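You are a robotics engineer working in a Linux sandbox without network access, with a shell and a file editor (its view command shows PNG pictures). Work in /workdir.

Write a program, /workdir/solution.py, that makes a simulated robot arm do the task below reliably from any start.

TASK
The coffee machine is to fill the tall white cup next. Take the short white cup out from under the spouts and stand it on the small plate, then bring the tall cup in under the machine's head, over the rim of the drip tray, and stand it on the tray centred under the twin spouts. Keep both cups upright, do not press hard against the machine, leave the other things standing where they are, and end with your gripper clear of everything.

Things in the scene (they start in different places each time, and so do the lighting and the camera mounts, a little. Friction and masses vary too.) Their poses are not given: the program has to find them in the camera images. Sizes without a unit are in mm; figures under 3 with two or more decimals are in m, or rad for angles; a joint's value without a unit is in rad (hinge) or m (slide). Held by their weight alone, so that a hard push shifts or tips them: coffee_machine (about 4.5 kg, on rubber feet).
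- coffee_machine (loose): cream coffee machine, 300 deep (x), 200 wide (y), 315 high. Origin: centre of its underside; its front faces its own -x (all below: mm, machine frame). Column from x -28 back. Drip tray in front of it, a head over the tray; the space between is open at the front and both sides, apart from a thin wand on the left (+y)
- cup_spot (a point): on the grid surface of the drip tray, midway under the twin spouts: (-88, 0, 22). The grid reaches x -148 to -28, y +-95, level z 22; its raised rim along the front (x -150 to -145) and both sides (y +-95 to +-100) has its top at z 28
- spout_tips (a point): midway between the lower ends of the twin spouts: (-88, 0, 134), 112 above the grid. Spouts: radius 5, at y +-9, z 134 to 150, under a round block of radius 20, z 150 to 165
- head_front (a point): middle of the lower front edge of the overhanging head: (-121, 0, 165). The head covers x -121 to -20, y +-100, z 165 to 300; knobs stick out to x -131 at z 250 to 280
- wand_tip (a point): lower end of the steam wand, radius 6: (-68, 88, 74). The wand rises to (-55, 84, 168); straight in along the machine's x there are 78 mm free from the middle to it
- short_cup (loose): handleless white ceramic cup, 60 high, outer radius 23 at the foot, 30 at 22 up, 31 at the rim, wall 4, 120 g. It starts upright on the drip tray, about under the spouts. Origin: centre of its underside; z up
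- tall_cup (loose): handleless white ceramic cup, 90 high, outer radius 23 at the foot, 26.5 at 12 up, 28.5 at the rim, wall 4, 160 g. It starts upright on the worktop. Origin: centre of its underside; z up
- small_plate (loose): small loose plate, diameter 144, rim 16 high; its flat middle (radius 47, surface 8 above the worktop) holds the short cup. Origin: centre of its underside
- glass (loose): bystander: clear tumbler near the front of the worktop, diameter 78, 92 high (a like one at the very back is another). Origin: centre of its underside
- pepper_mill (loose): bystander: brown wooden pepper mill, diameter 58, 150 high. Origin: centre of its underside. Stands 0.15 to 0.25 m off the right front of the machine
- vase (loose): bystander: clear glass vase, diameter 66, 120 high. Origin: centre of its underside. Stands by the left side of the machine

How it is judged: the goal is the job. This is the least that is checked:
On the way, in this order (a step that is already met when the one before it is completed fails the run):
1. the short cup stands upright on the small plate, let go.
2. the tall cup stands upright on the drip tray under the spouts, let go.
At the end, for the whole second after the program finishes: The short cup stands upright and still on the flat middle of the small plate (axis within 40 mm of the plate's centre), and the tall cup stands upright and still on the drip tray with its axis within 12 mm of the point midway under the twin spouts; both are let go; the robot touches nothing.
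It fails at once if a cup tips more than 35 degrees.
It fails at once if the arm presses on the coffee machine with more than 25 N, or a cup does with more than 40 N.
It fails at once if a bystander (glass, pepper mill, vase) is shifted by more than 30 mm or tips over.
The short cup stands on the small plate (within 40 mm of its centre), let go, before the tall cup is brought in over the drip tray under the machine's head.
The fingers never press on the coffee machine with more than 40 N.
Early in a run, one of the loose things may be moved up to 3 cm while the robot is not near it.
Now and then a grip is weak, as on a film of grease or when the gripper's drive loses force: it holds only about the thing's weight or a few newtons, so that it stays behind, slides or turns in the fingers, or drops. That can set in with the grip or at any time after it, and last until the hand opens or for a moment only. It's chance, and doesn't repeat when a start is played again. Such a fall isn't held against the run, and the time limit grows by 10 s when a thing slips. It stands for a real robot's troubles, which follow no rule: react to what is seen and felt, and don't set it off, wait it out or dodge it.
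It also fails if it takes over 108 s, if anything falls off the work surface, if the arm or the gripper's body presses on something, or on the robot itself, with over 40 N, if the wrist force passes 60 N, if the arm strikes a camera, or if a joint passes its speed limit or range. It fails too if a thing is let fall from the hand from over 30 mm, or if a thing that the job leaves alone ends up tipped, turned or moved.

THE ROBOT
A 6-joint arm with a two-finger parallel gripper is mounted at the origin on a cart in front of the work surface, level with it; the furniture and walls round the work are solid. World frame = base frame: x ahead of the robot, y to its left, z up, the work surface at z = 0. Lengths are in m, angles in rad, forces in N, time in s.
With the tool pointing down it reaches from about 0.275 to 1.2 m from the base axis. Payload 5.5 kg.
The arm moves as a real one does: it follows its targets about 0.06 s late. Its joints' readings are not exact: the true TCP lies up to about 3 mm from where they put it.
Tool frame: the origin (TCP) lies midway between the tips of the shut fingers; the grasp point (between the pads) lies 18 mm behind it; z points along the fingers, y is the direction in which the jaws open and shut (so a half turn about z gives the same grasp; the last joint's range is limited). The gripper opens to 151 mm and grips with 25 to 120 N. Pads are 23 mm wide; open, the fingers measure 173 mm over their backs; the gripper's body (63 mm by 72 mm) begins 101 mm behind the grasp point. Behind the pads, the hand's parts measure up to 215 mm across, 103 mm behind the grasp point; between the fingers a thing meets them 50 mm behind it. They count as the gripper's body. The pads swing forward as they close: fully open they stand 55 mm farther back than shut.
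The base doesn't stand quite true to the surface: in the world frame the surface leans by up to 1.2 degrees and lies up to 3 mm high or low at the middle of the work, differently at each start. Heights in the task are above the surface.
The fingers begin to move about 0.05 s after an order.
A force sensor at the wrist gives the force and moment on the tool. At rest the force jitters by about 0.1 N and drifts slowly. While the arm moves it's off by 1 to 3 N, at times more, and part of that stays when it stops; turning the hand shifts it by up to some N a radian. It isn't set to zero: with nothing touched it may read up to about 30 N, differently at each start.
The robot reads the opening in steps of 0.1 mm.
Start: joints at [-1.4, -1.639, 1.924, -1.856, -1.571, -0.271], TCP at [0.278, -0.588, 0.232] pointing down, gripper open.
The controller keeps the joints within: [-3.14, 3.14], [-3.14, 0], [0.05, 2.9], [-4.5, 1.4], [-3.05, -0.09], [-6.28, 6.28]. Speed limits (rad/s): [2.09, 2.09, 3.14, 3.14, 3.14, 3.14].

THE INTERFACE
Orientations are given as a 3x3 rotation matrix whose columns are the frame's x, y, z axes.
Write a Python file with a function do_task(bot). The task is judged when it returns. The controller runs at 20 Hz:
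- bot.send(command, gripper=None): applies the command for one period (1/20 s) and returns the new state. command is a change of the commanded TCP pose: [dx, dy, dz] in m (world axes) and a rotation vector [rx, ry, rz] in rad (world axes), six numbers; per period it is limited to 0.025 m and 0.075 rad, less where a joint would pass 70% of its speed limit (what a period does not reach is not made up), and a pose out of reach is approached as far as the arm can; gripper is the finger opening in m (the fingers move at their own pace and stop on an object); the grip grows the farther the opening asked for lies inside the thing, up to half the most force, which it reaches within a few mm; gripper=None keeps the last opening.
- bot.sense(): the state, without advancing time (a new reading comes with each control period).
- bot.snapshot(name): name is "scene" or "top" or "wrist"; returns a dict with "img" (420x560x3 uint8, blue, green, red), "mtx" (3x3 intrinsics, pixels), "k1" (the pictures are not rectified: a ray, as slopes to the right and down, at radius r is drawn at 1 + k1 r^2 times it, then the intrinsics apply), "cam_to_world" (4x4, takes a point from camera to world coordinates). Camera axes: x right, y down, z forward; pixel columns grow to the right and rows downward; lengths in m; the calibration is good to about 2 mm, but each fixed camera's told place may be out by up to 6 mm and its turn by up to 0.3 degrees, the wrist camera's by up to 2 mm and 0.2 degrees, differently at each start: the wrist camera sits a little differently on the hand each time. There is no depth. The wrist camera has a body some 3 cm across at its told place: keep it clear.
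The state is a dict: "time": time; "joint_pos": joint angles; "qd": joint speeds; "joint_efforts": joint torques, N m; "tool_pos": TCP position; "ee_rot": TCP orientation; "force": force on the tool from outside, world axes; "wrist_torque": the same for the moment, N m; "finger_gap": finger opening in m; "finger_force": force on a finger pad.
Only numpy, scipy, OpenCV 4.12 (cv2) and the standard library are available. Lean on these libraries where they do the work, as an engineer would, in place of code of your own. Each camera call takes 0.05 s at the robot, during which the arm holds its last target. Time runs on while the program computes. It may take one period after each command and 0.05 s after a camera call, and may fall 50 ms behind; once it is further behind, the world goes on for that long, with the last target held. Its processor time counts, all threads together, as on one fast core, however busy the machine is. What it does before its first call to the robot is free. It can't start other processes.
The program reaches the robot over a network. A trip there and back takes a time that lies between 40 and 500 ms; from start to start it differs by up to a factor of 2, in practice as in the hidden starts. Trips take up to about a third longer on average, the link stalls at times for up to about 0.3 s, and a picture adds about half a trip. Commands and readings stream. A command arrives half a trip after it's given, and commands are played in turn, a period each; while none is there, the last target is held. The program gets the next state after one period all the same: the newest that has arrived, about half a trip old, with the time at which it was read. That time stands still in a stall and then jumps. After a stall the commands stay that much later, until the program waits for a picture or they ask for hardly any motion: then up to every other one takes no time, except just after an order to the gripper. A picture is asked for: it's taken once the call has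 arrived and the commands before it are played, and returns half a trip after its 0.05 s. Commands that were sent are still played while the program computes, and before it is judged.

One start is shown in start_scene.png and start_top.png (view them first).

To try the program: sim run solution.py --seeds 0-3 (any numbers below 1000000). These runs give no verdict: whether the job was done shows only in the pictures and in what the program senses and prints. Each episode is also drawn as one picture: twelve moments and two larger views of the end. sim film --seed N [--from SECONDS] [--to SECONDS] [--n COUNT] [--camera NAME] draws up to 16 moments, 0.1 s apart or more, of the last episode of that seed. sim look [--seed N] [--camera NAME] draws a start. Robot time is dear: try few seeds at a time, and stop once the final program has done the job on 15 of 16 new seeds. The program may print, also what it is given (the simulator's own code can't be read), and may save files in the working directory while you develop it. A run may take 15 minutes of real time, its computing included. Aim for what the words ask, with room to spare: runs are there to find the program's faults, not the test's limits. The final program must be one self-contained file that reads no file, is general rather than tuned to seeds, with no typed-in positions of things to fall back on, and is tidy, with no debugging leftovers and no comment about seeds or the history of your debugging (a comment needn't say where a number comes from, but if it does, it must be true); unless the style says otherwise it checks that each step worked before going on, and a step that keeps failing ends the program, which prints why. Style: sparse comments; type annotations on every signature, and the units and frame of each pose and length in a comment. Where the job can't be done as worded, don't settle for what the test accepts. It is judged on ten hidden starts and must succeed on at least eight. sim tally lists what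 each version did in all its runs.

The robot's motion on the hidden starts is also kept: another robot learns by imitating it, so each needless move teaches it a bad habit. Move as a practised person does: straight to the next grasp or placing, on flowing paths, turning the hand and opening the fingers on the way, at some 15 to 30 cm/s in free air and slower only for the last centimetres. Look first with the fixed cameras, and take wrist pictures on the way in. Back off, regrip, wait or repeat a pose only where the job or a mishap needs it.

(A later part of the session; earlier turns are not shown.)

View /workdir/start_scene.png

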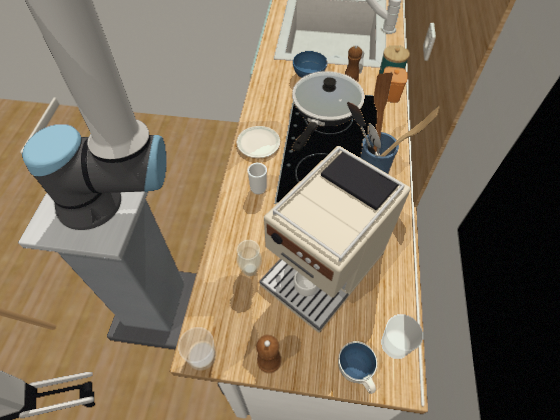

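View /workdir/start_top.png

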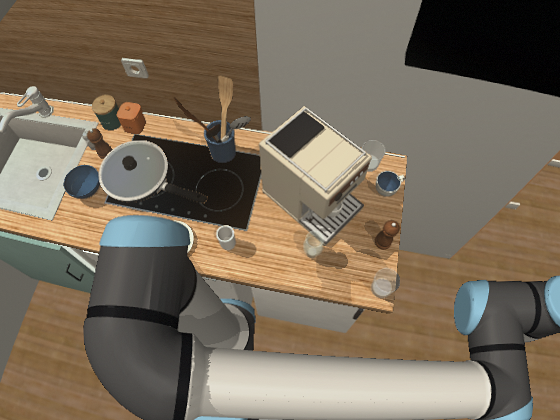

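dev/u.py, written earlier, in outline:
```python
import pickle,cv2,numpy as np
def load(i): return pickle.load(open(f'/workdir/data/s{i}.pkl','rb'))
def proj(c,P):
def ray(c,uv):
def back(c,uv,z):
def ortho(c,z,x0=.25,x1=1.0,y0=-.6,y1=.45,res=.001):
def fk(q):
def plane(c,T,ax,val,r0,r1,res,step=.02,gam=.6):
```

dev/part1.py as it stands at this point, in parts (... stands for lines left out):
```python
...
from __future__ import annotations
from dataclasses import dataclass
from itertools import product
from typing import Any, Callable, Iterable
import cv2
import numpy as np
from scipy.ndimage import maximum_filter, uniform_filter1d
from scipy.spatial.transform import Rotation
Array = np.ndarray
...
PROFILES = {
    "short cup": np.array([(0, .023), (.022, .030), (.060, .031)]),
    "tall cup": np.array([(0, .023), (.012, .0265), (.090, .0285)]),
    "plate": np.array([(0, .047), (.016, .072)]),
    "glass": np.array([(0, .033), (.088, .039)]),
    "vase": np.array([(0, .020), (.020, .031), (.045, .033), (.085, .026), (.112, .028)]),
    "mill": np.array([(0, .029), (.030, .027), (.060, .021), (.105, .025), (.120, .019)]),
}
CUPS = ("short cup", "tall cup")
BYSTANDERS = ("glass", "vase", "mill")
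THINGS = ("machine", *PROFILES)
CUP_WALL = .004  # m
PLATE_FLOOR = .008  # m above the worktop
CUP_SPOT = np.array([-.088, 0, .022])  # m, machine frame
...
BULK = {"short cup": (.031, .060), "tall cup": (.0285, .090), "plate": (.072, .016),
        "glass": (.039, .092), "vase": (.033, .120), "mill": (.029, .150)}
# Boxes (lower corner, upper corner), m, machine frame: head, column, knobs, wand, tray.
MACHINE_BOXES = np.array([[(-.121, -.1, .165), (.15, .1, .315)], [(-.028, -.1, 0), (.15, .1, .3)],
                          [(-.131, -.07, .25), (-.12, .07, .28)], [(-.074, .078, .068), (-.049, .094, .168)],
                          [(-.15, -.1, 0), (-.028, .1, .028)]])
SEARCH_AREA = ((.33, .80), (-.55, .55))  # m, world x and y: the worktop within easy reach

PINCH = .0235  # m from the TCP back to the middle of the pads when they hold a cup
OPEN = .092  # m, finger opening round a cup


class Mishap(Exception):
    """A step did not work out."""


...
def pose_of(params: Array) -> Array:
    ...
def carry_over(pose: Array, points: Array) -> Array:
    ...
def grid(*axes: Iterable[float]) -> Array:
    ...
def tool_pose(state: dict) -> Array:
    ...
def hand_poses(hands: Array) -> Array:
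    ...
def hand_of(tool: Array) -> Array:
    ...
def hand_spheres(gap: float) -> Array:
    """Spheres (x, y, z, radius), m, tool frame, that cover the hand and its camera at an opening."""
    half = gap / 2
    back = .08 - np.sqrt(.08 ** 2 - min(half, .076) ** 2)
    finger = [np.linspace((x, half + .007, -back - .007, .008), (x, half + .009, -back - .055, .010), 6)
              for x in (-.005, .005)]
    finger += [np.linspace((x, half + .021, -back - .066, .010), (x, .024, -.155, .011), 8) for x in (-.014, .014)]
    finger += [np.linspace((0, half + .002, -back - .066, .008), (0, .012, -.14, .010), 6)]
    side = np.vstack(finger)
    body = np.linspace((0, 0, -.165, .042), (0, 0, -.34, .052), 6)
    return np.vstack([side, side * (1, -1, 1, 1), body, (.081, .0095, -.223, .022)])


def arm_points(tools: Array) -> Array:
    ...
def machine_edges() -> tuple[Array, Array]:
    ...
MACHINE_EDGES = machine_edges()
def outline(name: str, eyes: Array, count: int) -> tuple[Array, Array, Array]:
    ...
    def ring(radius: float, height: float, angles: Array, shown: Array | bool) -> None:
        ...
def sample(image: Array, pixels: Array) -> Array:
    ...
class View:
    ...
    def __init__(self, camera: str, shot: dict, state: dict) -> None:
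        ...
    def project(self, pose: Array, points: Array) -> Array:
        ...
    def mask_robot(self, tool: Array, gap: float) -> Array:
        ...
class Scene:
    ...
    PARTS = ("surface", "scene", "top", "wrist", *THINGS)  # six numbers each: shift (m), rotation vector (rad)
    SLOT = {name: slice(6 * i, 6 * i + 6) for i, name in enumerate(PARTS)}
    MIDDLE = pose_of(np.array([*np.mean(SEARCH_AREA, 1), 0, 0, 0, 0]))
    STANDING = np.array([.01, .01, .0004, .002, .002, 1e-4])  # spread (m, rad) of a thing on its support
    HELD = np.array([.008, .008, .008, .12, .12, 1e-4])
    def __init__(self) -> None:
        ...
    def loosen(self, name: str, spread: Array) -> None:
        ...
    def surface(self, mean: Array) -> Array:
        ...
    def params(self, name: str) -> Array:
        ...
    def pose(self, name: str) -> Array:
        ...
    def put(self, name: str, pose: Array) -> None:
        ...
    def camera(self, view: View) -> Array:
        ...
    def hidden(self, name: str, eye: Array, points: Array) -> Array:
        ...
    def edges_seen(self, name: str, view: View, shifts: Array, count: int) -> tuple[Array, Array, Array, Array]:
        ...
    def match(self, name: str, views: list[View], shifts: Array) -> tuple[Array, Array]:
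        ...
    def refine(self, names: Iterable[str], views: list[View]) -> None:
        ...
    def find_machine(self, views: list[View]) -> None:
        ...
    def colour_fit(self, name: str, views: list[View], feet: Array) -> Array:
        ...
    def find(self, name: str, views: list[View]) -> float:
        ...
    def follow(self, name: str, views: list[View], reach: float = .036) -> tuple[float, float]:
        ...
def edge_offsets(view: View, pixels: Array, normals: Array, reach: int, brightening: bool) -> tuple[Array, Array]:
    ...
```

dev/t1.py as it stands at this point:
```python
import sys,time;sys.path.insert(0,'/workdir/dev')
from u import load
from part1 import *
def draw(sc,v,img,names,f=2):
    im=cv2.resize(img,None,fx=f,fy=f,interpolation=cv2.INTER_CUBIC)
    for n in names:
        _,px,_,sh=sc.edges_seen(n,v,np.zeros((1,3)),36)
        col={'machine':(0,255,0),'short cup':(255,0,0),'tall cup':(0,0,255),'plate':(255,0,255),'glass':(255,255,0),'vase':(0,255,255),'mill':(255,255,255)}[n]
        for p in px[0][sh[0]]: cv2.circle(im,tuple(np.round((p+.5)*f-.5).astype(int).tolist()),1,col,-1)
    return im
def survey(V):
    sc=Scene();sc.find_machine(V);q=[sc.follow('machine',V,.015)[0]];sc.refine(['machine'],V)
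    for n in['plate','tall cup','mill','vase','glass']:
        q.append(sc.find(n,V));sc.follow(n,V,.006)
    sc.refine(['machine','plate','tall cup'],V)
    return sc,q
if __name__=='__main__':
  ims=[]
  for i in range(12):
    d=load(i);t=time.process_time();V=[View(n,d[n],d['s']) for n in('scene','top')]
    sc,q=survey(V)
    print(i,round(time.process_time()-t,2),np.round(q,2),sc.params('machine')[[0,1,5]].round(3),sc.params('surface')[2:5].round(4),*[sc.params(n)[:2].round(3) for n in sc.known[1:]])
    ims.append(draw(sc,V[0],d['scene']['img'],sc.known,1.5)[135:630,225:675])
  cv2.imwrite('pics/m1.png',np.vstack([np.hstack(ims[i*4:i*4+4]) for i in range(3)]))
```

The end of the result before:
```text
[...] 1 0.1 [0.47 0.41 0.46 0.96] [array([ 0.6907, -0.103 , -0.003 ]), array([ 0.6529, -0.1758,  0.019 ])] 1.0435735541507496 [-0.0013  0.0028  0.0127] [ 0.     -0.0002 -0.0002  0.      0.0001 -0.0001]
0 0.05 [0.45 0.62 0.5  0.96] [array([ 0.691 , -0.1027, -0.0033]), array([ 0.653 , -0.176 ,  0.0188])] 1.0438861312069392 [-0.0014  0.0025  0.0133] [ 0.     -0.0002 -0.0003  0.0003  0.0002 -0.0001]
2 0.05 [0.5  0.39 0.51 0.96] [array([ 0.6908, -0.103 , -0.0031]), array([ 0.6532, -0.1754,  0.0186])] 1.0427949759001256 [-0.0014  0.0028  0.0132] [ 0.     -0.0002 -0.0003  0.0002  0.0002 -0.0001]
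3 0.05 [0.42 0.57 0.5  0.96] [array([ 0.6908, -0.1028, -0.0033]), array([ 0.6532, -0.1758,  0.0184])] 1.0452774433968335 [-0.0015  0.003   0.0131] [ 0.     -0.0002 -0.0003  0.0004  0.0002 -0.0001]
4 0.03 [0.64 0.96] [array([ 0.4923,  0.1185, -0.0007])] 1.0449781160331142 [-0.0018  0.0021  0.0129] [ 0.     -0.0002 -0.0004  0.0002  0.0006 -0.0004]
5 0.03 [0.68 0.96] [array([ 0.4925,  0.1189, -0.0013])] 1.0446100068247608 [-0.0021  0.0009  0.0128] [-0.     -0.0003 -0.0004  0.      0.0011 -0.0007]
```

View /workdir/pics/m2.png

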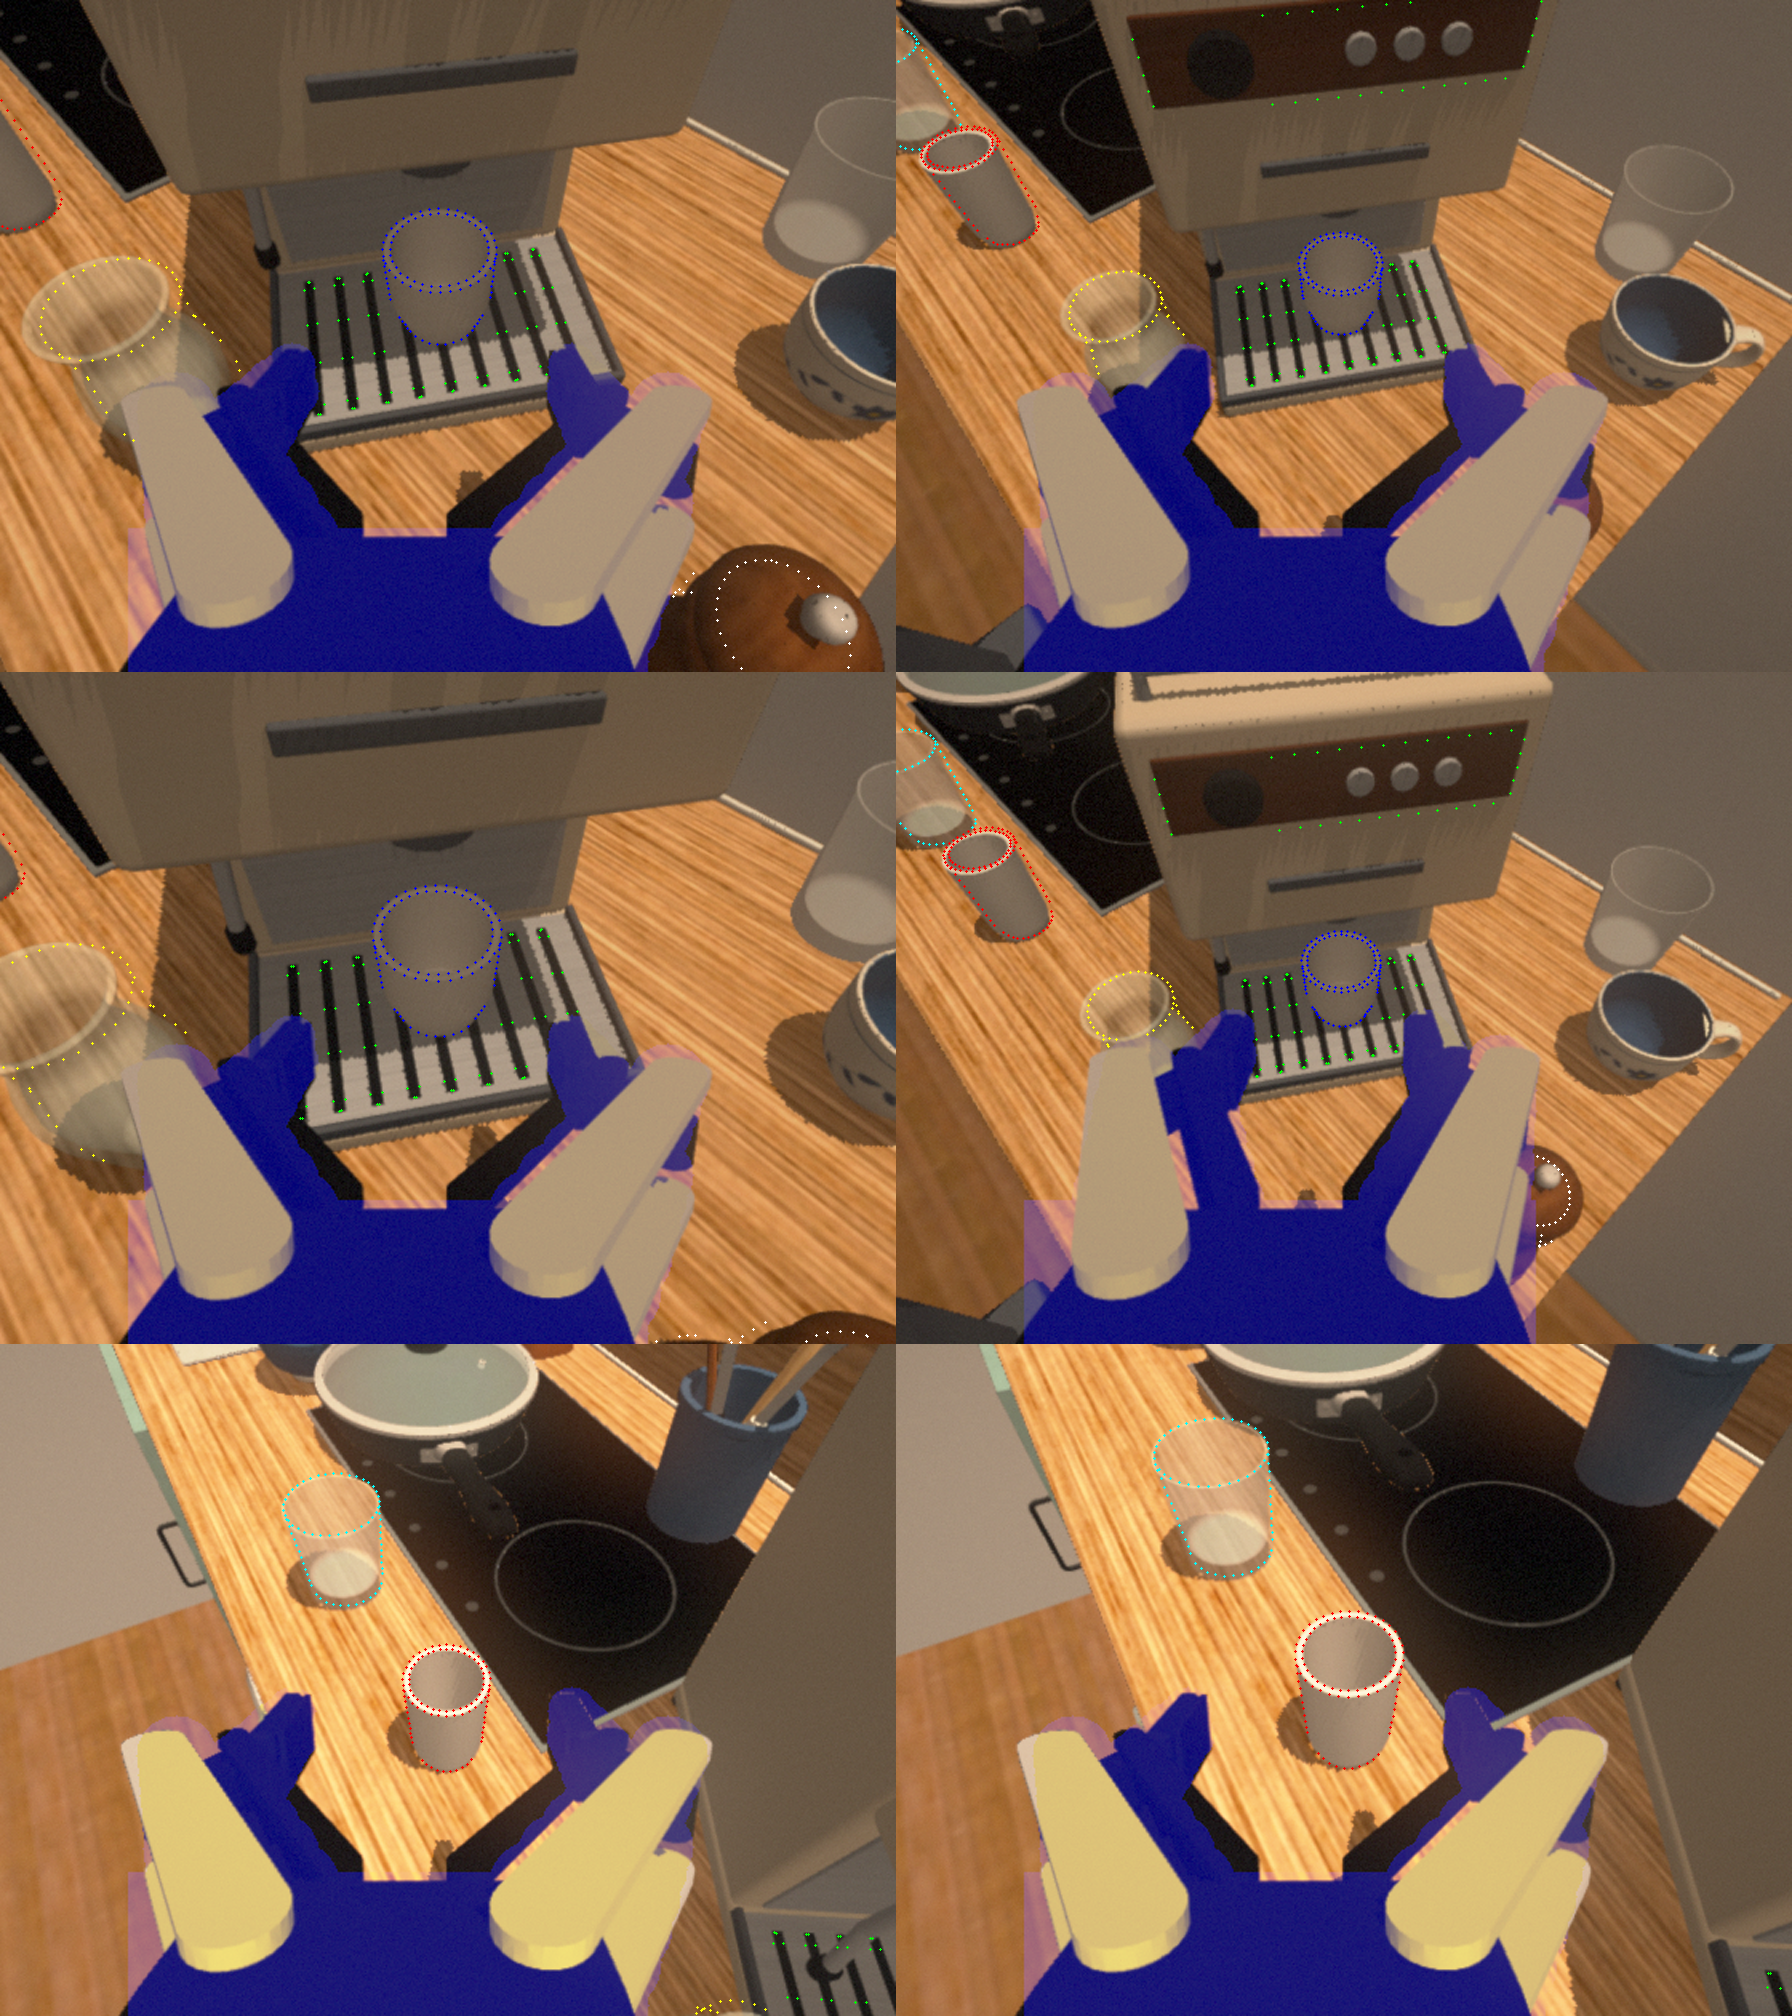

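```bash
cd /workdir; python3 - <<'E'
s=open('dev/part1.py').read()
s=s.replace("np.linspace((0, half + .002, -back - .066, .008), (0, .012, -.14, .010), 6)","np.linspace((0, half - .002, -back - .064, .009), (0, .010, -.128, .011), 6)")
open('dev/part1.py','w').write(s)
E
cat > dev/part2.py <<'E'


# ---------------------------------------------------------------- planning

PERIOD = .05  # s
FAST, NEAR, SLOW, CREEP = .28, .14, .06, .007  # m/s
TURN_RATE = 1.0  # rad/s
MARGIN = .025  # m of clearance aimed for
GRIP_HEIGHT = {"short cup": .038, "tall cup": .060}  # m above the cup's foot
HOVER = .003  # m above its support, where a cup is slowed to feel for it
PITCHES = np.radians([28, 33, 38, 43])
# Ways out from a cup's place: (back along the heading, up), m, and the speed of the stretch before each point.
EMPTY_WAY = np.array([(.060, .034, NEAR), (.110, .068, FAST)])
UNDER_HEAD_WAY = np.array([(0, .011, SLOW), (.040, .013, .09), (.075, .030, NEAR), (.115, .065, FAST)])
OPEN_WAY = np.array([(0, .018, SLOW), (.030, .045, NEAR), (.085, .075, FAST)])
STEEP_WAY = np.array([(0, .018, SLOW), (.005, .080, NEAR), (.045, .125, FAST)])


@dataclass
class Load:
    """A cup in the fingers and its pose in the tool frame."""
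    name: str
    pose: Array


def clearances(scene: Scene, hands: Array, gap: float, load: Load | None, docking: str = "") -> Array:
    """Least distance (m) of the hand, wrist and load from each obstacle, for hands (n, k, 5): (n, obstacles).

    When docking at a cup's place, that cup is no obstacle, nor are the plate and the machine to the load.
    """
    tools = hand_poses(hands)
    spheres = hand_spheres(gap)
    own = len(spheres)
    if load:
        axis = grid([0], [0], np.linspace(.018, BULK[load.name][1] - .014, 3))
        spheres = np.vstack([spheres, np.c_[carry_over(load.pose, axis), np.full(3, .033)]])
    arm = arm_points(tools)
    centres = np.concatenate([arm[..., :3, :], spheres[:, :3] @ tools[..., :3, :3].swapaxes(-1, -2)
                              + tools[..., None, :3, 3]], -2).astype(np.float32)
    radii = np.r_[np.full(3, .065), spheres[:, 3]]
    robot = slice(own + 3 if docking else None)
    result = [(np.linalg.norm(arm[..., 2, :] - arm[..., 6, :], axis=-1).min(1) - .23) / 2]  # the elbow's fold
    local = carry_over(np.linalg.inv(scene.pose("machine")), centres[..., robot, :])
    for low, high in MACHINE_BOXES:
        outside = np.maximum(np.maximum(low - local, local - high), 0)
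        result.append((np.sqrt((outside ** 2).sum(-1)) - radii[robot]).min((1, 2)))
    for name in scene.known[1:]:
        if name == docking or (load and name == load.name):
            continue
        part = robot if name == "plate" else slice(None)
        x, y, z = np.moveaxis(centres[..., part, :] - scene.pose(name)[:3, 3], -1, 0)
        radius, height = BULK[name]
        distance = np.hypot(np.maximum(np.hypot(x, y) - radius, 0), np.maximum(z - height, 0))
        result.append((distance - radii[part]).min((1, 2)))
    return np.stack(result, 1)


def crowding(distances: Array) -> Array:
    """Cost of passing obstacles closer than the margin."""
    return (np.maximum(1 - distances / MARGIN, 0) ** 2).sum(1) + 10 * (distances.min(1) < .003)


def upright_grip(name: str, pitch: float) -> Load:
    """The cup as it sits in the fingers after a clean grasp at a pitch."""
    return Load(name, np.linalg.inv(hand_poses(np.array([0, 0, GRIP_HEIGHT[name], 0, pitch]))))


def level_hands(grip: Load, foot: Array, headings: Array) -> Array:
    """Hands (n, 5), one for each heading, that hold a gripped cup upright with its foot at a world point (m)."""
    pitch = np.arctan2(-grip.pose[2, 2], grip.pose[0, 2])
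    hands = np.c_[np.zeros((len(headings), 3)), headings, np.full(len(headings), pitch)]
    hands[:, :3] = foot - (hand_poses(hands) @ grip.pose)[:, :3, 3]
    return hands


def way_out(hands: Array, way: Array) -> Array:
    """Waypoints (n, k, 6), each a hand and the speed (m/s) of the stretch before it, leading away from hands."""
    back, up, speed = np.vstack([(0, 0, SLOW), way]).T
    route = np.repeat(np.c_[hands, np.zeros(len(hands))][:, None], len(back), 1)
    route[..., 0] -= back * np.cos(hands[:, 3:4])
    route[..., 1] -= back * np.sin(hands[:, 3:4])
    route[..., 2] += up
    route[..., 5] = speed
    return route


def way_in(route: Array) -> Array:
    """The waypoints of a way out, travelled the other way."""
    return np.c_[route[::-1, :5], np.r_[FAST, route[:0:-1, 5]]]


def on_tray(scene: Scene, foot: Array) -> bool:
    x, y, _ = carry_over(np.linalg.inv(scene.pose("machine")), foot)
    return -.16 < x < 0 and abs(y) < .1


def plan_dock(scene: Scene, grips: list[Load], foot: Array, heading: float, loaded: bool,
              swing: float = .75) -> Array:
    """The clearest way out (k, 6) from a cup standing at foot (m, world), within swing of a heading (rad)."""
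    headings = heading + (np.linspace(-swing, swing, 13) if swing else np.zeros(1))
    carrying = [UNDER_HEAD_WAY] if on_tray(scene, foot) else [OPEN_WAY, STEEP_WAY]
    best = (np.inf, np.empty(0), 0.)
    for grip, (rank, way) in product(grips, enumerate(carrying)):
        hands = level_hands(grip, foot, headings)
        empty, full = way_out(hands, EMPTY_WAY), way_out(hands, way)
        distances = np.hstack([
            clearances(scene, np.linspace(empty[:, 0, :5], empty[:, -1, :5], 5, axis=1), OPEN, None, grip.name),
            clearances(scene, full[..., :5], 2 * BULK[grip.name][0], grip, grip.name)])
        cost = crowding(distances) + .5 * (headings - heading) ** 2 + 2 * (hands[:, 4] - .62) ** 2 + .15 * rank
        i = cost.argmin()
        if cost[i] < best[0]:
            best = (cost[i], (full if loaded else empty)[i], distances[i].min())
    if best[2] < .002:
        raise Mishap(f"no room for the hand at the {grips[0].name}'s place")
    return best[1]


def plan_transit(scene: Scene, start: Array, goal: Array, gap: float, load: Load | None) -> Array:
    """Waypoints (k, 6) of the shortest clear arc between two hands."""
    share = np.linspace(0, 1, 17)[1:, None]
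    middle = (start[:2] + goal[:2]) / 2
    bulges = np.array([(*(-inward * middle / np.linalg.norm(middle)), up, 0, 0)
                       for inward, up in product((0, .035, .07), (0, .025, .05, .08, .11, .15))])
    arcs = start + share * (goal - start) + bulges[:, None] * np.sin(np.pi * share) ** .8
    distances = clearances(scene, arcs[:, :-1], gap, load)
    lengths = np.linalg.norm(np.diff(arcs[..., :3], axis=1), axis=-1).sum(1) + np.linalg.norm(arcs[:, 0, :3] - start[:3], axis=1)
    best = (crowding(distances) + 2 * lengths + 3 * np.linalg.norm(bulges[:, :2], axis=1)).argmin()
    if distances[best].min() < .002:
        raise Mishap("no clear path")
    return np.c_[arcs[best], np.full(len(share), FAST)]


def trajectory(start: Array, waypoints: Array) -> Array:
    """Hands, one per period, through waypoints (k, 6), with rounded corners and soft starts and stops."""
    hands = np.vstack([start, waypoints[:, :5]])
    steps = np.diff(hands, axis=0)
    wrist_steps = np.diff(arm_points(hand_poses(hands))[:, 0], axis=0)
    durations = np.max([np.linalg.norm(steps[:, :3], axis=1) / waypoints[:, 5],
                        np.linalg.norm(steps[:, 3:], axis=1) / TURN_RATE,
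                        np.linalg.norm(wrist_steps, axis=1) / .36], axis=0)
    knots = np.r_[0, np.cumsum(durations + 1e-6)]
    times = np.arange(-3 * PERIOD, knots[-1] + 5 * PERIOD, PERIOD)
    path = np.stack([np.interp(times, knots, column) for column in hands.T], 1)
    for _ in range(2):
        path = uniform_filter1d(path, 5, axis=0, mode="nearest")
    return path


# ---------------------------------------------------------------- the robot

class Robot:
    """Streams motions to the arm and keeps watch on the wrist force."""

    def __init__(self, bot: Any) -> None:
        self.bot = bot
        self.state = bot.sense()
        self.target = tool_pose(self.state)  # commanded world pose of the tool
        self.opening = self.state["finger_gap"]

    @property
    def hand(self) -> Array:
        return hand_of(self.target)

    def step(self, pose: Array) -> None:
        turn = Rotation.from_matrix(pose[:3, :3] @ self.target[:3, :3].T).as_rotvec()
        self.state = self.bot.send(np.r_[pose[:3, 3] - self.target[:3, 3], turn], self.opening)
        self.target = pose

    def move(self, waypoints: Array, check: Callable[[], None] | None = None) -> None:
        """Follow waypoints (k, 6); an unexpected push on the hand ends the move."""
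        forces = []
        for pose in hand_poses(trajectory(self.hand, waypoints)):
            self.step(pose)
            forces.append(self.state["force"])
            if np.linalg.norm(forces[-1] - forces[-20:][0]) > 12:
                raise Mishap("the hand met something")
            if check:
                check()

    def touch_down(self, depth: float) -> bool:
        """Creep down by at most depth (m) until the load is felt to stand."""
        forces = []
        for _ in range(round(depth / (CREEP * PERIOD))):
            self.step(pose_of(np.array([0, 0, -CREEP * PERIOD, 0, 0, 0])) @ self.target)
            forces.append(self.state["force"][2])
            if forces[-1] - np.median(forces) > 2.5:
                return True
        return False

    def fingers(self, opening: float, done: Callable[[dict], bool]) -> bool:
        """Order an opening (m) and wait until the state meets a condition."""
        self.opening = opening
        for _ in range(50):
            self.step(self.target)
            if done(self.state):
                return True
        return False

    def look(self, *cameras: str) -> list[View]:
        shots = [self.bot.snapshot(camera) for camera in cameras]
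        self.state = self.bot.sense()
        return [View(camera, shot, self.state) for camera, shot in zip(cameras, shots)]


# ---------------------------------------------------------------- the job

class Job:
    def __init__(self, bot: Any) -> None:
        self.robot, self.scene = Robot(bot), Scene()
        self.load: Load | None = None
        self.exit = np.empty((0, 6))  # waypoints that take the hand out of where it is

    def survey(self) -> None:
        scene, views = self.scene, self.robot.look("scene", "top")
        scene.find_machine(views)
        scene.follow("machine", views, .015)
        scene.refine(["machine"], views)
        for name in ("plate", "tall cup", "mill", "vase", "glass"):
            if scene.find(name, views) < .2:
                raise Mishap(f"cannot see the {name}")
            scene.follow(name, views, .006)
        scene.refine(["machine", "plate", "tall cup"], views)
        scene.params("short cup")[:3] = carry_over(pose_of(scene.params("machine")), CUP_SPOT)
        scene.known.append("short cup")

    def destination(self, name: str) -> Array:
        """World point (m) on which a cup's foot is to stand."""
        if name == "short cup":
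            return carry_over(self.scene.pose("plate"), np.array([0, 0, PLATE_FLOOR]))
        return carry_over(self.scene.pose("machine"), CUP_SPOT)

    def travel(self, goal: Array) -> None:
        start = self.exit[-1, :5] if len(self.exit) else self.robot.hand
        arc = plan_transit(self.scene, start, goal[:5], OPEN, self.load)
        route, self.exit = np.vstack([self.exit, arc]), np.empty((0, 6))
        self.robot.move(route)

    def observe(self, names: list[str], views: list[View]) -> None:
        scene = self.scene
        scene.cov[:6, :6] += np.diag([0, 0, .001, .001, .001, 0]) ** 2
        for name in names:
            before = scene.pose(name)[:3, 3]
            print(name, np.round(scene.follow(name, views), 2))
            scene.refine([name], views)
            print('   moved', np.round((scene.pose(name)[:3, 3] - before) * 1000, 1))

    def facing(self) -> float:
        return float(self.scene.params("machine")[5])

    def pick(self, name: str) -> None:
        scene, robot = self.scene, self.robot
        grips = [upright_grip(name, pitch) for pitch in PITCHES]
        if name == "tall cup":
            grips = [upright_grip(name, plan_dock(scene, grips, self.destination(name), self.facing(), True)[0, 4])]
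        dock = plan_dock(scene, grips, scene.pose(name)[:3, 3], self.facing(), False)
        robot.opening = OPEN
        self.travel(dock[-1])
        self.observe(["machine", name] if name == "short cup" else [name], robot.look("wrist"))
        dock = plan_dock(scene, [upright_grip(name, dock[0, 4])], scene.pose(name)[:3, 3], dock[0, 3], False, .24)
        print('dock', np.degrees(dock[0, 3:5]).round(), np.degrees(self.facing()).round())
        robot.move(way_in(dock)[1:])
        robot.fingers(2 * BULK[name][0] - .012, lambda s: s["finger_force"] > 30)
        views = robot.look("wrist", "scene")
        self.load = Load(name, np.linalg.inv(robot.target) @ scene.pose(name))
        self.see_load(views[:1])
        self.observe(["plate", *BYSTANDERS], views[1:])
        self.exit = plan_dock(scene, [self.load], scene.pose(name)[:3, 3], robot.hand[3], True, 0)[1:]

    def see_load(self, views: list[View]) -> None:
        scene, load = self.scene, self.load
        scene.put(load.name, self.robot.target @ load.pose)
        scene.loosen(load.name, scene.HELD)
        scene.refine([load.name], views)
        pose = np.linalg.inv(self.robot.target) @ scene.pose(load.name)
        print('in hand', np.round(1000 * (scene.pose(load.name) - self.robot.target @ load.pose)[:3, 3], 1),
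              np.degrees(scene.params(load.name)[3:5]).round(1), scene.match(load.name, views, np.zeros((1, 3))), self.robot.state['finger_gap'])
        scene.put(load.name, self.robot.target @ load.pose)

    def place(self, name: str) -> None:
        scene, robot = self.scene, self.robot
        heading = self.facing() if name == "tall cup" else robot.hand[3]
        dock = plan_dock(scene, [self.load], self.destination(name), heading, True)
        self.travel(dock[-1])
        views = robot.look("wrist")
        self.see_load(views)
        self.observe(["plate" if name == "short cup" else "machine"], views)
        dock = plan_dock(scene, [self.load], self.destination(name), dock[0, 3], True, .24)
        print('dock', np.degrees(dock[0, 3:5]).round())
        route = way_in(dock)[1:]
        route[-1, 2] += HOVER
        robot.move(route)
        print('touch', robot.touch_down(HOVER + .006), (robot.hand - dock[0, :5])[2] * 1000)
        robot.fingers(OPEN, lambda s: s["finger_gap"] > .075)
        self.load = None
        scene.params(name)[:] = *carry_over(np.linalg.inv(scene.surface(scene.mean)), self.destination(name)), 0, 0, 0
        views = robot.look("wrist", "scene")
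        self.observe([name], views[:1])
        self.exit = way_out(robot.hand[None], EMPTY_WAY)[0, 1:]


def do_task(bot: Any) -> None:
    job = Job(bot)
    job.survey()
    for name in CUPS:
        job.pick(name)
        job.place(name)
    job.robot.move(job.exit)
    job.observe(["machine", "tall cup"], job.robot.look("wrist"))
    print((job.scene.pose("tall cup")[:3, 3] - job.destination("tall cup")) * 1000)
E
cat > dev/rec.py <<'E'


_do_task = do_task
def do_task(bot):
    import pickle, time
    log = []
    class B:
        def send(s, c, g=None):
            r = bot.send(c, g); log.append(('send', np.array(c), g, r)); return r
        def sense(s):
            r = bot.sense(); log.append(('sense', r)); return r
        def snapshot(s, n):
            r = bot.snapshot(n); log.append(('snap', n, r)); return r
    tag = f'{int(time.time()*1000)%10**8}'
    print('log', tag)
    try: _do_task(B())
    finally: pickle.dump(log, open(f'/workdir/data/r{tag}.pkl', 'wb'))
E
cat dev/part1.py dev/part2.py > solution.py; cat solution.py dev/rec.py > dev/cur.py
cat > dev/t3.py <<'E'
import sys,time;sys.path.insert(0,'/workdir');sys.path.insert(0,'/workdir/dev')
from u import load
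from solution import *
for i in range(12):
    d=load(i)
    class B:
        def sense(s): return d['s']
        def snapshot(s,n): return d[n]
    j=Job(B());j.survey();sc=j.scene;t=time.process_time();out=[]
    cur=j.robot.hand
    for n in CUPS:
        grips=[upright_grip(n,p) for p in PITCHES]
        if n=='tall cup': grips=[upright_grip(n,plan_dock(sc,grips,j.destination(n),j.facing(),True)[0,4])]
        d1=plan_dock(sc,grips,sc.pose(n)[:3,3],j.facing(),False);g=upright_grip(n,d1[0,4])
        d1f=plan_dock(sc,[g],sc.pose(n)[:3,3],d1[0,3],True,0)
        d2=plan_dock(sc,[g],j.destination(n),j.facing() if n=='tall cup' else d1[0,3],True)
        a1=plan_transit(sc,cur,d1[-1,:5],OPEN,None);a2=plan_transit(sc,d1f[-1,:5],d2[-1,:5],.06,g)
        print(i,n,np.degrees([j.facing(),*d1[0,3:5],d2[0,3]]).round(),[int(1000*clearances(sc,x[None,:,:5],gp,l,dk).min()) for x,gp,l,dk in[(a1,OPEN,None,''),(d1,OPEN,None,n),(d1f,.06,g,n),(a2,.06,g,''),(d2,.06,g,n)]],a1[:,2].max().round(3),a2[:,2].max().round(3),a2[:,0].min().round(3),len(d2),round(time.process_time()-t,2))
        sc.put(n,pose_of(np.r_[j.destination(n),0,0,0]));cur=way_out(d2[:1,:5],EMPTY_WAY)[0,-1,:5]
E
OMP_NUM_THREADS=1 python3 dev/t3.py
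```

```text
0 short cup [52. 37. 33. 37.] [30, 16, 13, 45, 11] 0.247 0.124 0.375 4 0.04
0 tall cup [52. 66. 28. 37.] [21, 25, 37, 20, 18] 0.147 0.222 0.458 5 0.09
1 short cup [59. 38. 28. 38.] [32, 14, 14, 48, 12] 0.247 0.123 0.358 4 0.05
1 tall cup [59. 66. 28. 45.] [26, 35, 40, 24, 19] 0.172 0.25 0.436 5 0.1
Traceback (most recent call last):
  File "/workdir/dev/t3.py", line 16, in <module>
    d2=plan_dock(sc,[g],j.destination(n),j.facing() if n=='tall cup' else d1[0,3],True)
  File "/workdir/solution.py", line 559, in plan_dock
    raise Mishap(f"no room for the hand at the {grips[0].name}'s place")
solution.Mishap: no room for the hand at the short cup's place
```

```bash
cd /workdir; cat > dev/t4.py <<'E'
import sys,time;sys.path.insert(0,'/workdir');sys.path.insert(0,'/workdir/dev')
from u import load
from solution import *
d=load(2)
class B:
    def sense(s): return d['s']
    def snapshot(s,n): return d[n]
j=Job(B());j.survey();sc=j.scene;print(sc.known)
for n,foot,way,H in[('short cup',j.destination('short cup'),OPEN_WAY,range(40,120,10)),('tall cup',j.destination('tall cup'),UNDER_HEAD_WAY,range(30,80,10))]:
  for p in (28,36,43):
    g=upright_grip(n,np.radians(p));h=level_hands(g,foot,np.radians(H));print(n,p)
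    print(np.c_[H,(1000*clearances(sc,way_out(h,way)[...,:5],.06,g,n)).astype(int),(1000*clearances(sc,way_out(h,EMPTY_WAY)[...,:5],OPEN,None,n)).astype(int)])
E
python3 dev/t4.py
```

```text
['machine', 'plate', 'tall cup', 'mill', 'vase', 'glass', 'short cup']
short cup 28
[[ 40 -96 290 283 406 352 352  12 387 535 303  40 -70 280 269 398 334 330  16 387 535 283  17]
 [ 50 -68 280 276 349 327 333  12 376 478 251  32 -67 271 260 350 307 311  16 365 477 251   0]
 [ 60 -42 259 264 289 271 309  12 320 417 198  14 -42 248 248 289 271 287  16 306 411 198  -5]
 [ 70  -7 190 207 220 214 268  12 277 353 148  -3  -7 191 207 218 214 268  16 258 341 148  -3]
 [ 80  31 118 146 148 160 225  12 253 297 107 -14  31 114 147 142 157 225  16 231 280 107 -14]
 [ 90  68  51  79  83 110 189  12 237 256  82 -17  68  39  78  70 100 189  16 229 234  82 -17]
 [100 103  -7   6  37  73 163  12 226 237  80 -13 103 -23   9  13  57 163  16 226 212  80 -13]
 [110 135 -58 -58  44  62 154  12 235 242 100  -2 135 -65 -58  22  42 154  16 235 220 100  -2]]
short cup 36
[[ 40 -67 288 282 401 352 353  11 375 529 310  43 -76 277 268 398 334 332  16 375 529 284  19]
 [ 50 -49 279 276 348 330 335  11 366 492 269  37 -52 269 260 348 307 314  16 366 491 263   5]
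 [ 60 -27 260 261 293 281 318  11 345 439 224  25 -27 248 248 290 281 291  16 344 431 224   2]
 [ 70   1 194 207 230 231 294  11 318 382 183  12   1 192 208 225 231 274  16 304 369 183   6]
 [ 80  33 129 149 166 184 263  11 290 334 151   4  33 121 146 156 183 263  16 281 316 151   4]
 [ 90  66  69  86 111 144 233  11 270 300 133   2  66  55  83  95 137 233  16 270 278 133   2]
 [100  98  16  25  78 116 213  11 263 284 131   5  98   0  16  54 104 213  16 263 260 131   5]
 [110 128 -23 -11  83 109 206  11 271 283 146  13 128 -39 -25  60  94 206  16 271 266 146   6]]
short cup 43
[[ 40 -40 287 281 398 352 354  11 371 511 311  46 -55 275 266 398 335 333  17 371 511 286  22]
 [ 50 -28 278 276 350 332 338  11 361 498 289  41 -36 267 260 350 308 316  17 361 498 265  11]
 [ 60 -11 260 260 302 294 321  11 346 462 250  37 -11 248 248 296 286 295  17 346 452 248   9]
 [ 70  12 206 212 245 251 308  11 327 412 217  27  12 200 210 238 251 278  17 327 397 214  13]
 [ 80  39 148 161 190 212 291  11 309 370 192  20  39 137 152 178 212 268  17 309 352 186  21]
 [ 90  68  95 105 145 180 272  11 297 341 178  18  68  80  97 127 173 257  17 297 319 170  19]
 [100  96  50  59 120 159 256  11 294 328 177  21  96  33  44  97 146 241  17 294 304 168  21]
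 [110 123  17  30 124 154 251  11 302 317 188  28 123   1  14 101 139 236  17 302 309 181  13]]
tall cup 28
[[ 30  76   9  22  56  14  36 423  47  22 285 -33  77  16  21  56   7  40 410  33   8 270  14]
 [ 40 113  14  27  65  24  36 425  23  37 293 -33 113  22  29  65  15  40 413  13  28 280  14]
 [ 50 150  18  33  69  32  36 425   0  52 298 -33 150  27  38  69  17  40 416   5  35 285  14]
 [ 60 186  22  39  70  32  36 427 -12  59 298 -33 186  32  46  70  18  40 421  -9  44 289  14]
 [ 70 219  18  32  66  32  36 430 -27  67 300 -33 219  27  37  66  23  40 427 -23  54 294  14]]
tall cup 36
[[ 30  83  -1  22  35  12  35 424  47  23 285 -33  86   4  20  35   2  40 411  34  13 270  14]
 [ 40 116   3  27  42  21  35 425  25  37 292 -33 116  10  29  42  14  40 413  19  29 279  14]
 [ 50 149   9  33  45  30  35 425   7  52 298 -33 149  17  37  45  17  40 416  10  35 285  14]
 [ 60 181  12  39  45  32  35 427  -2  59 298 -33 181  21  46  45  18  40 420   7  44 288  14]
 [ 70 212   8  33  42  32  35 430  -8  65 301 -33 212  16  37  42  22  40 427   0  52 293  14]]
tall cup 43
[[ 30  93 -10  23  15  12  34 424  48  24 285 -33  95  -5  20  15  -1  40 411  34  18 270  14]
 [ 40 122  -6  28  20  18  34 424  28  37 291 -33 122   0  28  20  10  40 412  24  31 278  14]
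 [ 50 150   0  33  22  27  34 425  12  52 298 -33 150   6  37  22  17  40 415  17  35 285  14]
 [ 60 179   4  39  22  32  34 427   6  60 299 -33 179  12  46  22  18  40 420  18  44 288  14]
 [ 70 206   0  33  19  32  34 430   7  65 301 -33 206   5  37  19  22  41 426  21  51 293  14]]
```

```bash
cd /workdir; python3 - <<'E'
s=open('dev/part1.py').read()
s=s.replace("OPEN = .092","OPEN = .086")
open('dev/part1.py','w').write(s)
s=open('dev/part2.py').read()
s=s.replace("MARGIN = .025  # m of clearance aimed for\n","MARGIN, TIGHT_MARGIN = .028, .018  # m of clearance aimed for: from the loose things; from the machine and plate\n")
s=s.replace('"short cup": .038, "tall cup": .060','"short cup": .040, "tall cup": .059')
s=s.replace("[28, 33, 38, 43]","[26, 30, 34, 38, 42]")
s=s.replace('''"""Least distance (m) of the hand, wrist and load from each obstacle, for hands (n, k, 5): (n, obstacles).
''','''"""Least distance of the robot and its load from each obstacle, in margins, along n paths of hands (n, k, 5).
''')
s=s.replace(".min(1) - .23) / 2]",".min(1) - .19) / .06]")
s=s.replace("- radii[robot]).min((1, 2)))","- radii[robot]).min((1, 2)) / TIGHT_MARGIN)")
s=s.replace("(distance - radii[part]).min((1, 2)))","(distance - radii[part]).min((1, 2)) / (TIGHT_MARGIN if name == \"plate\" else MARGIN))")
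s=s.replace("np.maximum(1 - distances / MARGIN, 0) ** 2).sum(1) + 10 * (distances.min(1) < .003)","np.maximum(1 - distances, 0) ** 2).sum(1) + BLOCKED * (distances.min(1) < .1)")
s=s.replace("GRIP_HEIGHT = ","BLOCKED = 10.  # cost of a path that touches something\nGRIP_HEIGHT = ",1)
a=s.index("def plan_dock");b=s.index("def plan_transit")
s=s[:a]+'''@dataclass
class Dock:
    """How the hand meets a cup's place: the ways out (k, 6) with the cup and without, and their cost."""
    cost: float
    loaded: Array
    empty: Array

    @property
    def heading(self) -> float:
        return float(self.empty[0, 3])


def plan_dock(scene: Scene, grip: Load, foot: Array, heading: float, swing: float = .8) -> Dock:
    """The clearest dock at a cup standing at foot (m, world), within swing of a heading (rad)."""
    turns = .08 * np.arange(-round(swing / .08), round(swing / .08) + 1)
    hands = level_hands(grip, foot, heading + turns)
    empty = way_out(hands, EMPTY_WAY)
    sweep = np.linspace(empty[:, 0, :5], empty[:, -1, :5], 5, axis=1)
    empty_room = clearances(scene, sweep, OPEN, None, grip.name)
    docks = []
    for rank, way in enumerate([UNDER_HEAD_WAY] if on_tray(scene, foot) else [OPEN_WAY, STEEP_WAY]):
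        loaded = way_out(hands, way)
        room = np.minimum(empty_room, clearances(scene, loaded[..., :5], 2 * BULK[grip.name][0], grip, grip.name))
        cost = crowding(room) + .3 * turns ** 2 + .1 * rank
        best = cost.argmin()
        docks.append(Dock(cost[best], loaded[best], empty[best]))
    return min(docks, key=lambda dock: dock.cost)


'''+s[b:]
s=s.replace("""    best = (crowding(distances) + 2 * lengths + 3 * np.linalg.norm(bulges[:, :2], axis=1)).argmin()
    if distances[best].min() < .002:""","""    cost = crowding(distances / 1.3) + 2 * lengths + 3 * np.linalg.norm(bulges[:, :2], axis=1)
    best = cost.argmin()
    if cost[best] >= BLOCKED:""")
s=s.replace("""    wrist_steps = np.diff(arm_points(hand_poses(hands))[:, 0], axis=0)
""","""    arm = arm_points(hand_poses(hands))
    wrist = arm[:, 2] - arm[:, 6]  # from the shoulder
    wrist_speed = np.minimum(.4, 1.1 * np.linalg.norm(wrist[1:], axis=1))
""").replace("np.linalg.norm(wrist_steps, axis=1) / .36]","np.linalg.norm(np.diff(wrist, axis=0), axis=1) / wrist_speed]")
a=s.index("        grips = [upright_grip(name, pitch) for");b=s.index("        robot.fingers(2 * BULK")
s=s[:a]+'''        grip = self.choose_grip(name)
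        dock = self.dock(grip, scene.pose(name)[:3, 3], self.facing(), .8)
        robot.opening = OPEN
        self.travel(dock.empty[-1])
        self.observe(["machine", name] if name == "short cup" else [name], robot.look("wrist"))
        dock = self.dock(grip, scene.pose(name)[:3, 3], dock.heading, .24)
        print('dock', np.degrees(dock.empty[0, 3:5]).round(), np.degrees(self.facing()).round(), dock.cost)
        robot.move(way_in(dock.empty)[1:])
'''+s[b:]
s=s.replace("plan_dock(scene, [self.load], scene.pose(name)[:3, 3], robot.hand[3], True, 0)[1:]","plan_dock(scene, self.load, scene.pose(name)[:3, 3], robot.hand[3], 0).loaded[1:]")
s=s.replace("""        heading = self.facing() if name == "tall cup" else robot.hand[3]
        dock = plan_dock(scene, [self.load], self.destination(name), heading, True)
        self.travel(dock[-1])""","""        dock = self.dock(self.load, self.destination(name), self.facing(), .8)
        self.travel(dock.loaded[-1])""")
s=s.replace("""plan_dock(scene, [self.load], self.destination(name), dock[0, 3], True, .24)
        print('dock', np.degrees(dock[0, 3:5]).round())
        route = way_in(dock)[1:]""","""self.dock(self.load, self.destination(name), dock.heading, .24)
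        print('dock', np.degrees(dock.empty[0, 3:5]).round(), dock.cost)
        route = way_in(dock.loaded)[1:]""").replace("robot.hand - dock[0, :5]","robot.hand - dock.empty[0, :5]")
s=s.replace("""    def pick(self""",'''    def choose_grip(self, name: str) -> Load:
        """The grip whose pitch leaves most room both where the cup is and where it goes."""
        places = self.scene.pose(name)[:3, 3], self.destination(name)
        return min((upright_grip(name, pitch) for pitch in PITCHES),
                   key=lambda grip: sum(plan_dock(self.scene, grip, foot, self.facing()).cost for foot in places))

    def dock(self, grip: Load, foot: Array, heading: float, swing: float) -> Dock:
        dock = plan_dock(self.scene, grip, foot, heading, swing)
        if dock.cost >= BLOCKED:
            raise Mishap(f"no room for the hand round the {grip.name}")
        return dock

    def pick(self''')
open('dev/part2.py','w').write(s)
E
cat dev/part1.py dev/part2.py > solution.py; cat solution.py dev/rec.py > dev/cur.py
cat > dev/t3.py <<'E'
import sys,time;sys.path.insert(0,'/workdir');sys.path.insert(0,'/workdir/dev')
from u import load
from solution import *
for i in range(12):
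    d=load(i)
    class B:
        def sense(s): return d['s']
        def snapshot(s,n): return d[n]
    j=Job(B());j.survey();sc=j.scene;t=time.process_time();out=[]
    cur=j.robot.hand
    for n in CUPS:
        g=j.choose_grip(n)
        d1=plan_dock(sc,g,sc.pose(n)[:3,3],j.facing())
        d2=plan_dock(sc,g,j.destination(n),j.facing())
        a1=plan_transit(sc,cur,d1.empty[-1,:5],OPEN,None);a2=plan_transit(sc,d1.loaded[-1,:5],d2.loaded[-1,:5],.06,g)
        C=[clearances(sc,x[None,:,:5],gp,l,dk)[0] for x,gp,l,dk in[(a1,OPEN,None,''),(d1.empty,OPEN,None,n),(d1.loaded,.06,g,n),(a2,.06,g,''),(d2.loaded,.06,g,n),(d2.empty,OPEN,None,n)]]
        print(i,n[:4],np.degrees([j.facing(),*d1.empty[0,3:5],d2.heading]).round(),[f'{c.min():.2f}/{c.argmin()}' for c in C],a1[:,2].max().round(3),a2[:,2].max().round(3),a2[:,0].min().round(3),len(d2.loaded),round(time.process_time()-t,2))
        sc.put(n,pose_of(np.r_[j.destination(n),0,0,0]));cur=d2.empty[-1,:5]
E
OMP_NUM_THREADS=1 python3 dev/t3.py
```

```text
0 shor [52. 38. 26. 52.] ['1.12/8', '1.07/5', '0.91/5', '1.51/8', '0.82/6', '0.99/6'] 0.248 0.126 0.39 4 0.12
0 tall [52. 61. 26. 38.] ['1.23/9', '1.34/0', '1.34/0', '1.09/8', '1.20/1', '1.09/4'] 0.172 0.221 0.452 5 0.24
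1 shor [59. 41. 26. 59.] ['0.96/8', '0.96/8', '0.92/5', '1.32/8', '0.82/6', '0.99/6'] 0.248 0.125 0.381 4 0.11
1 tall [59. 59. 26. 41.] ['1.41/9', '1.20/0', '1.20/0', '1.34/8', '1.17/1', '1.01/4'] 0.202 0.289 0.428 5 0.22
2 shor [60. 37. 38. 73.] ['0.66/8', '0.59/4', '0.82/1', '0.72/1', '0.55/10', '0.48/10'] 0.254 0.275 0.432 4 0.1
2 tall [60. 60. 26. 37.] ['1.20/10', '4.33/7', '4.63/7', '1.14/7', '0.92/1', '0.77/7'] 0.2 0.143 0.394 5 0.21
3 shor [62. 48. 26. 62.] ['0.89/8', '0.89/8', '0.91/5', '1.35/8', '0.82/6', '0.99/6'] 0.248 0.126 0.415 4 0.1
3 tall [62. 75. 30. 48.] ['1.26/10', '0.86/0', '0.86/0', '0.33/1', '0.84/1', '1.01/7'] 0.168 0.249 0.419 5 0.21
4 shor [ 68. 109.  26.  68.] ['0.87/8', '0.84/2', '0.91/5', '0.92/8', '0.82/6', '0.99/6'] 0.35 0.277 0.414 4 0.1
Traceback (most recent call last):
  File "/workdir/dev/t3.py", line 15, in <module>
    a1=plan_transit(sc,cur,d1.empty[-1,:5],OPEN,None);a2=plan_transit(sc,d1.loaded[-1,:5],d2.loaded[-1,:5],.06,g)
                                                         ~~~~~~~~~~~~^^^^^^^^^^^^^^^^^^^^^^^^^^^^^^^^^^^^^^^^^^^^
  File "/workdir/solution.py", line 584, in plan_transit
    raise Mishap("no clear path")
solution.Mishap: no clear path
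```

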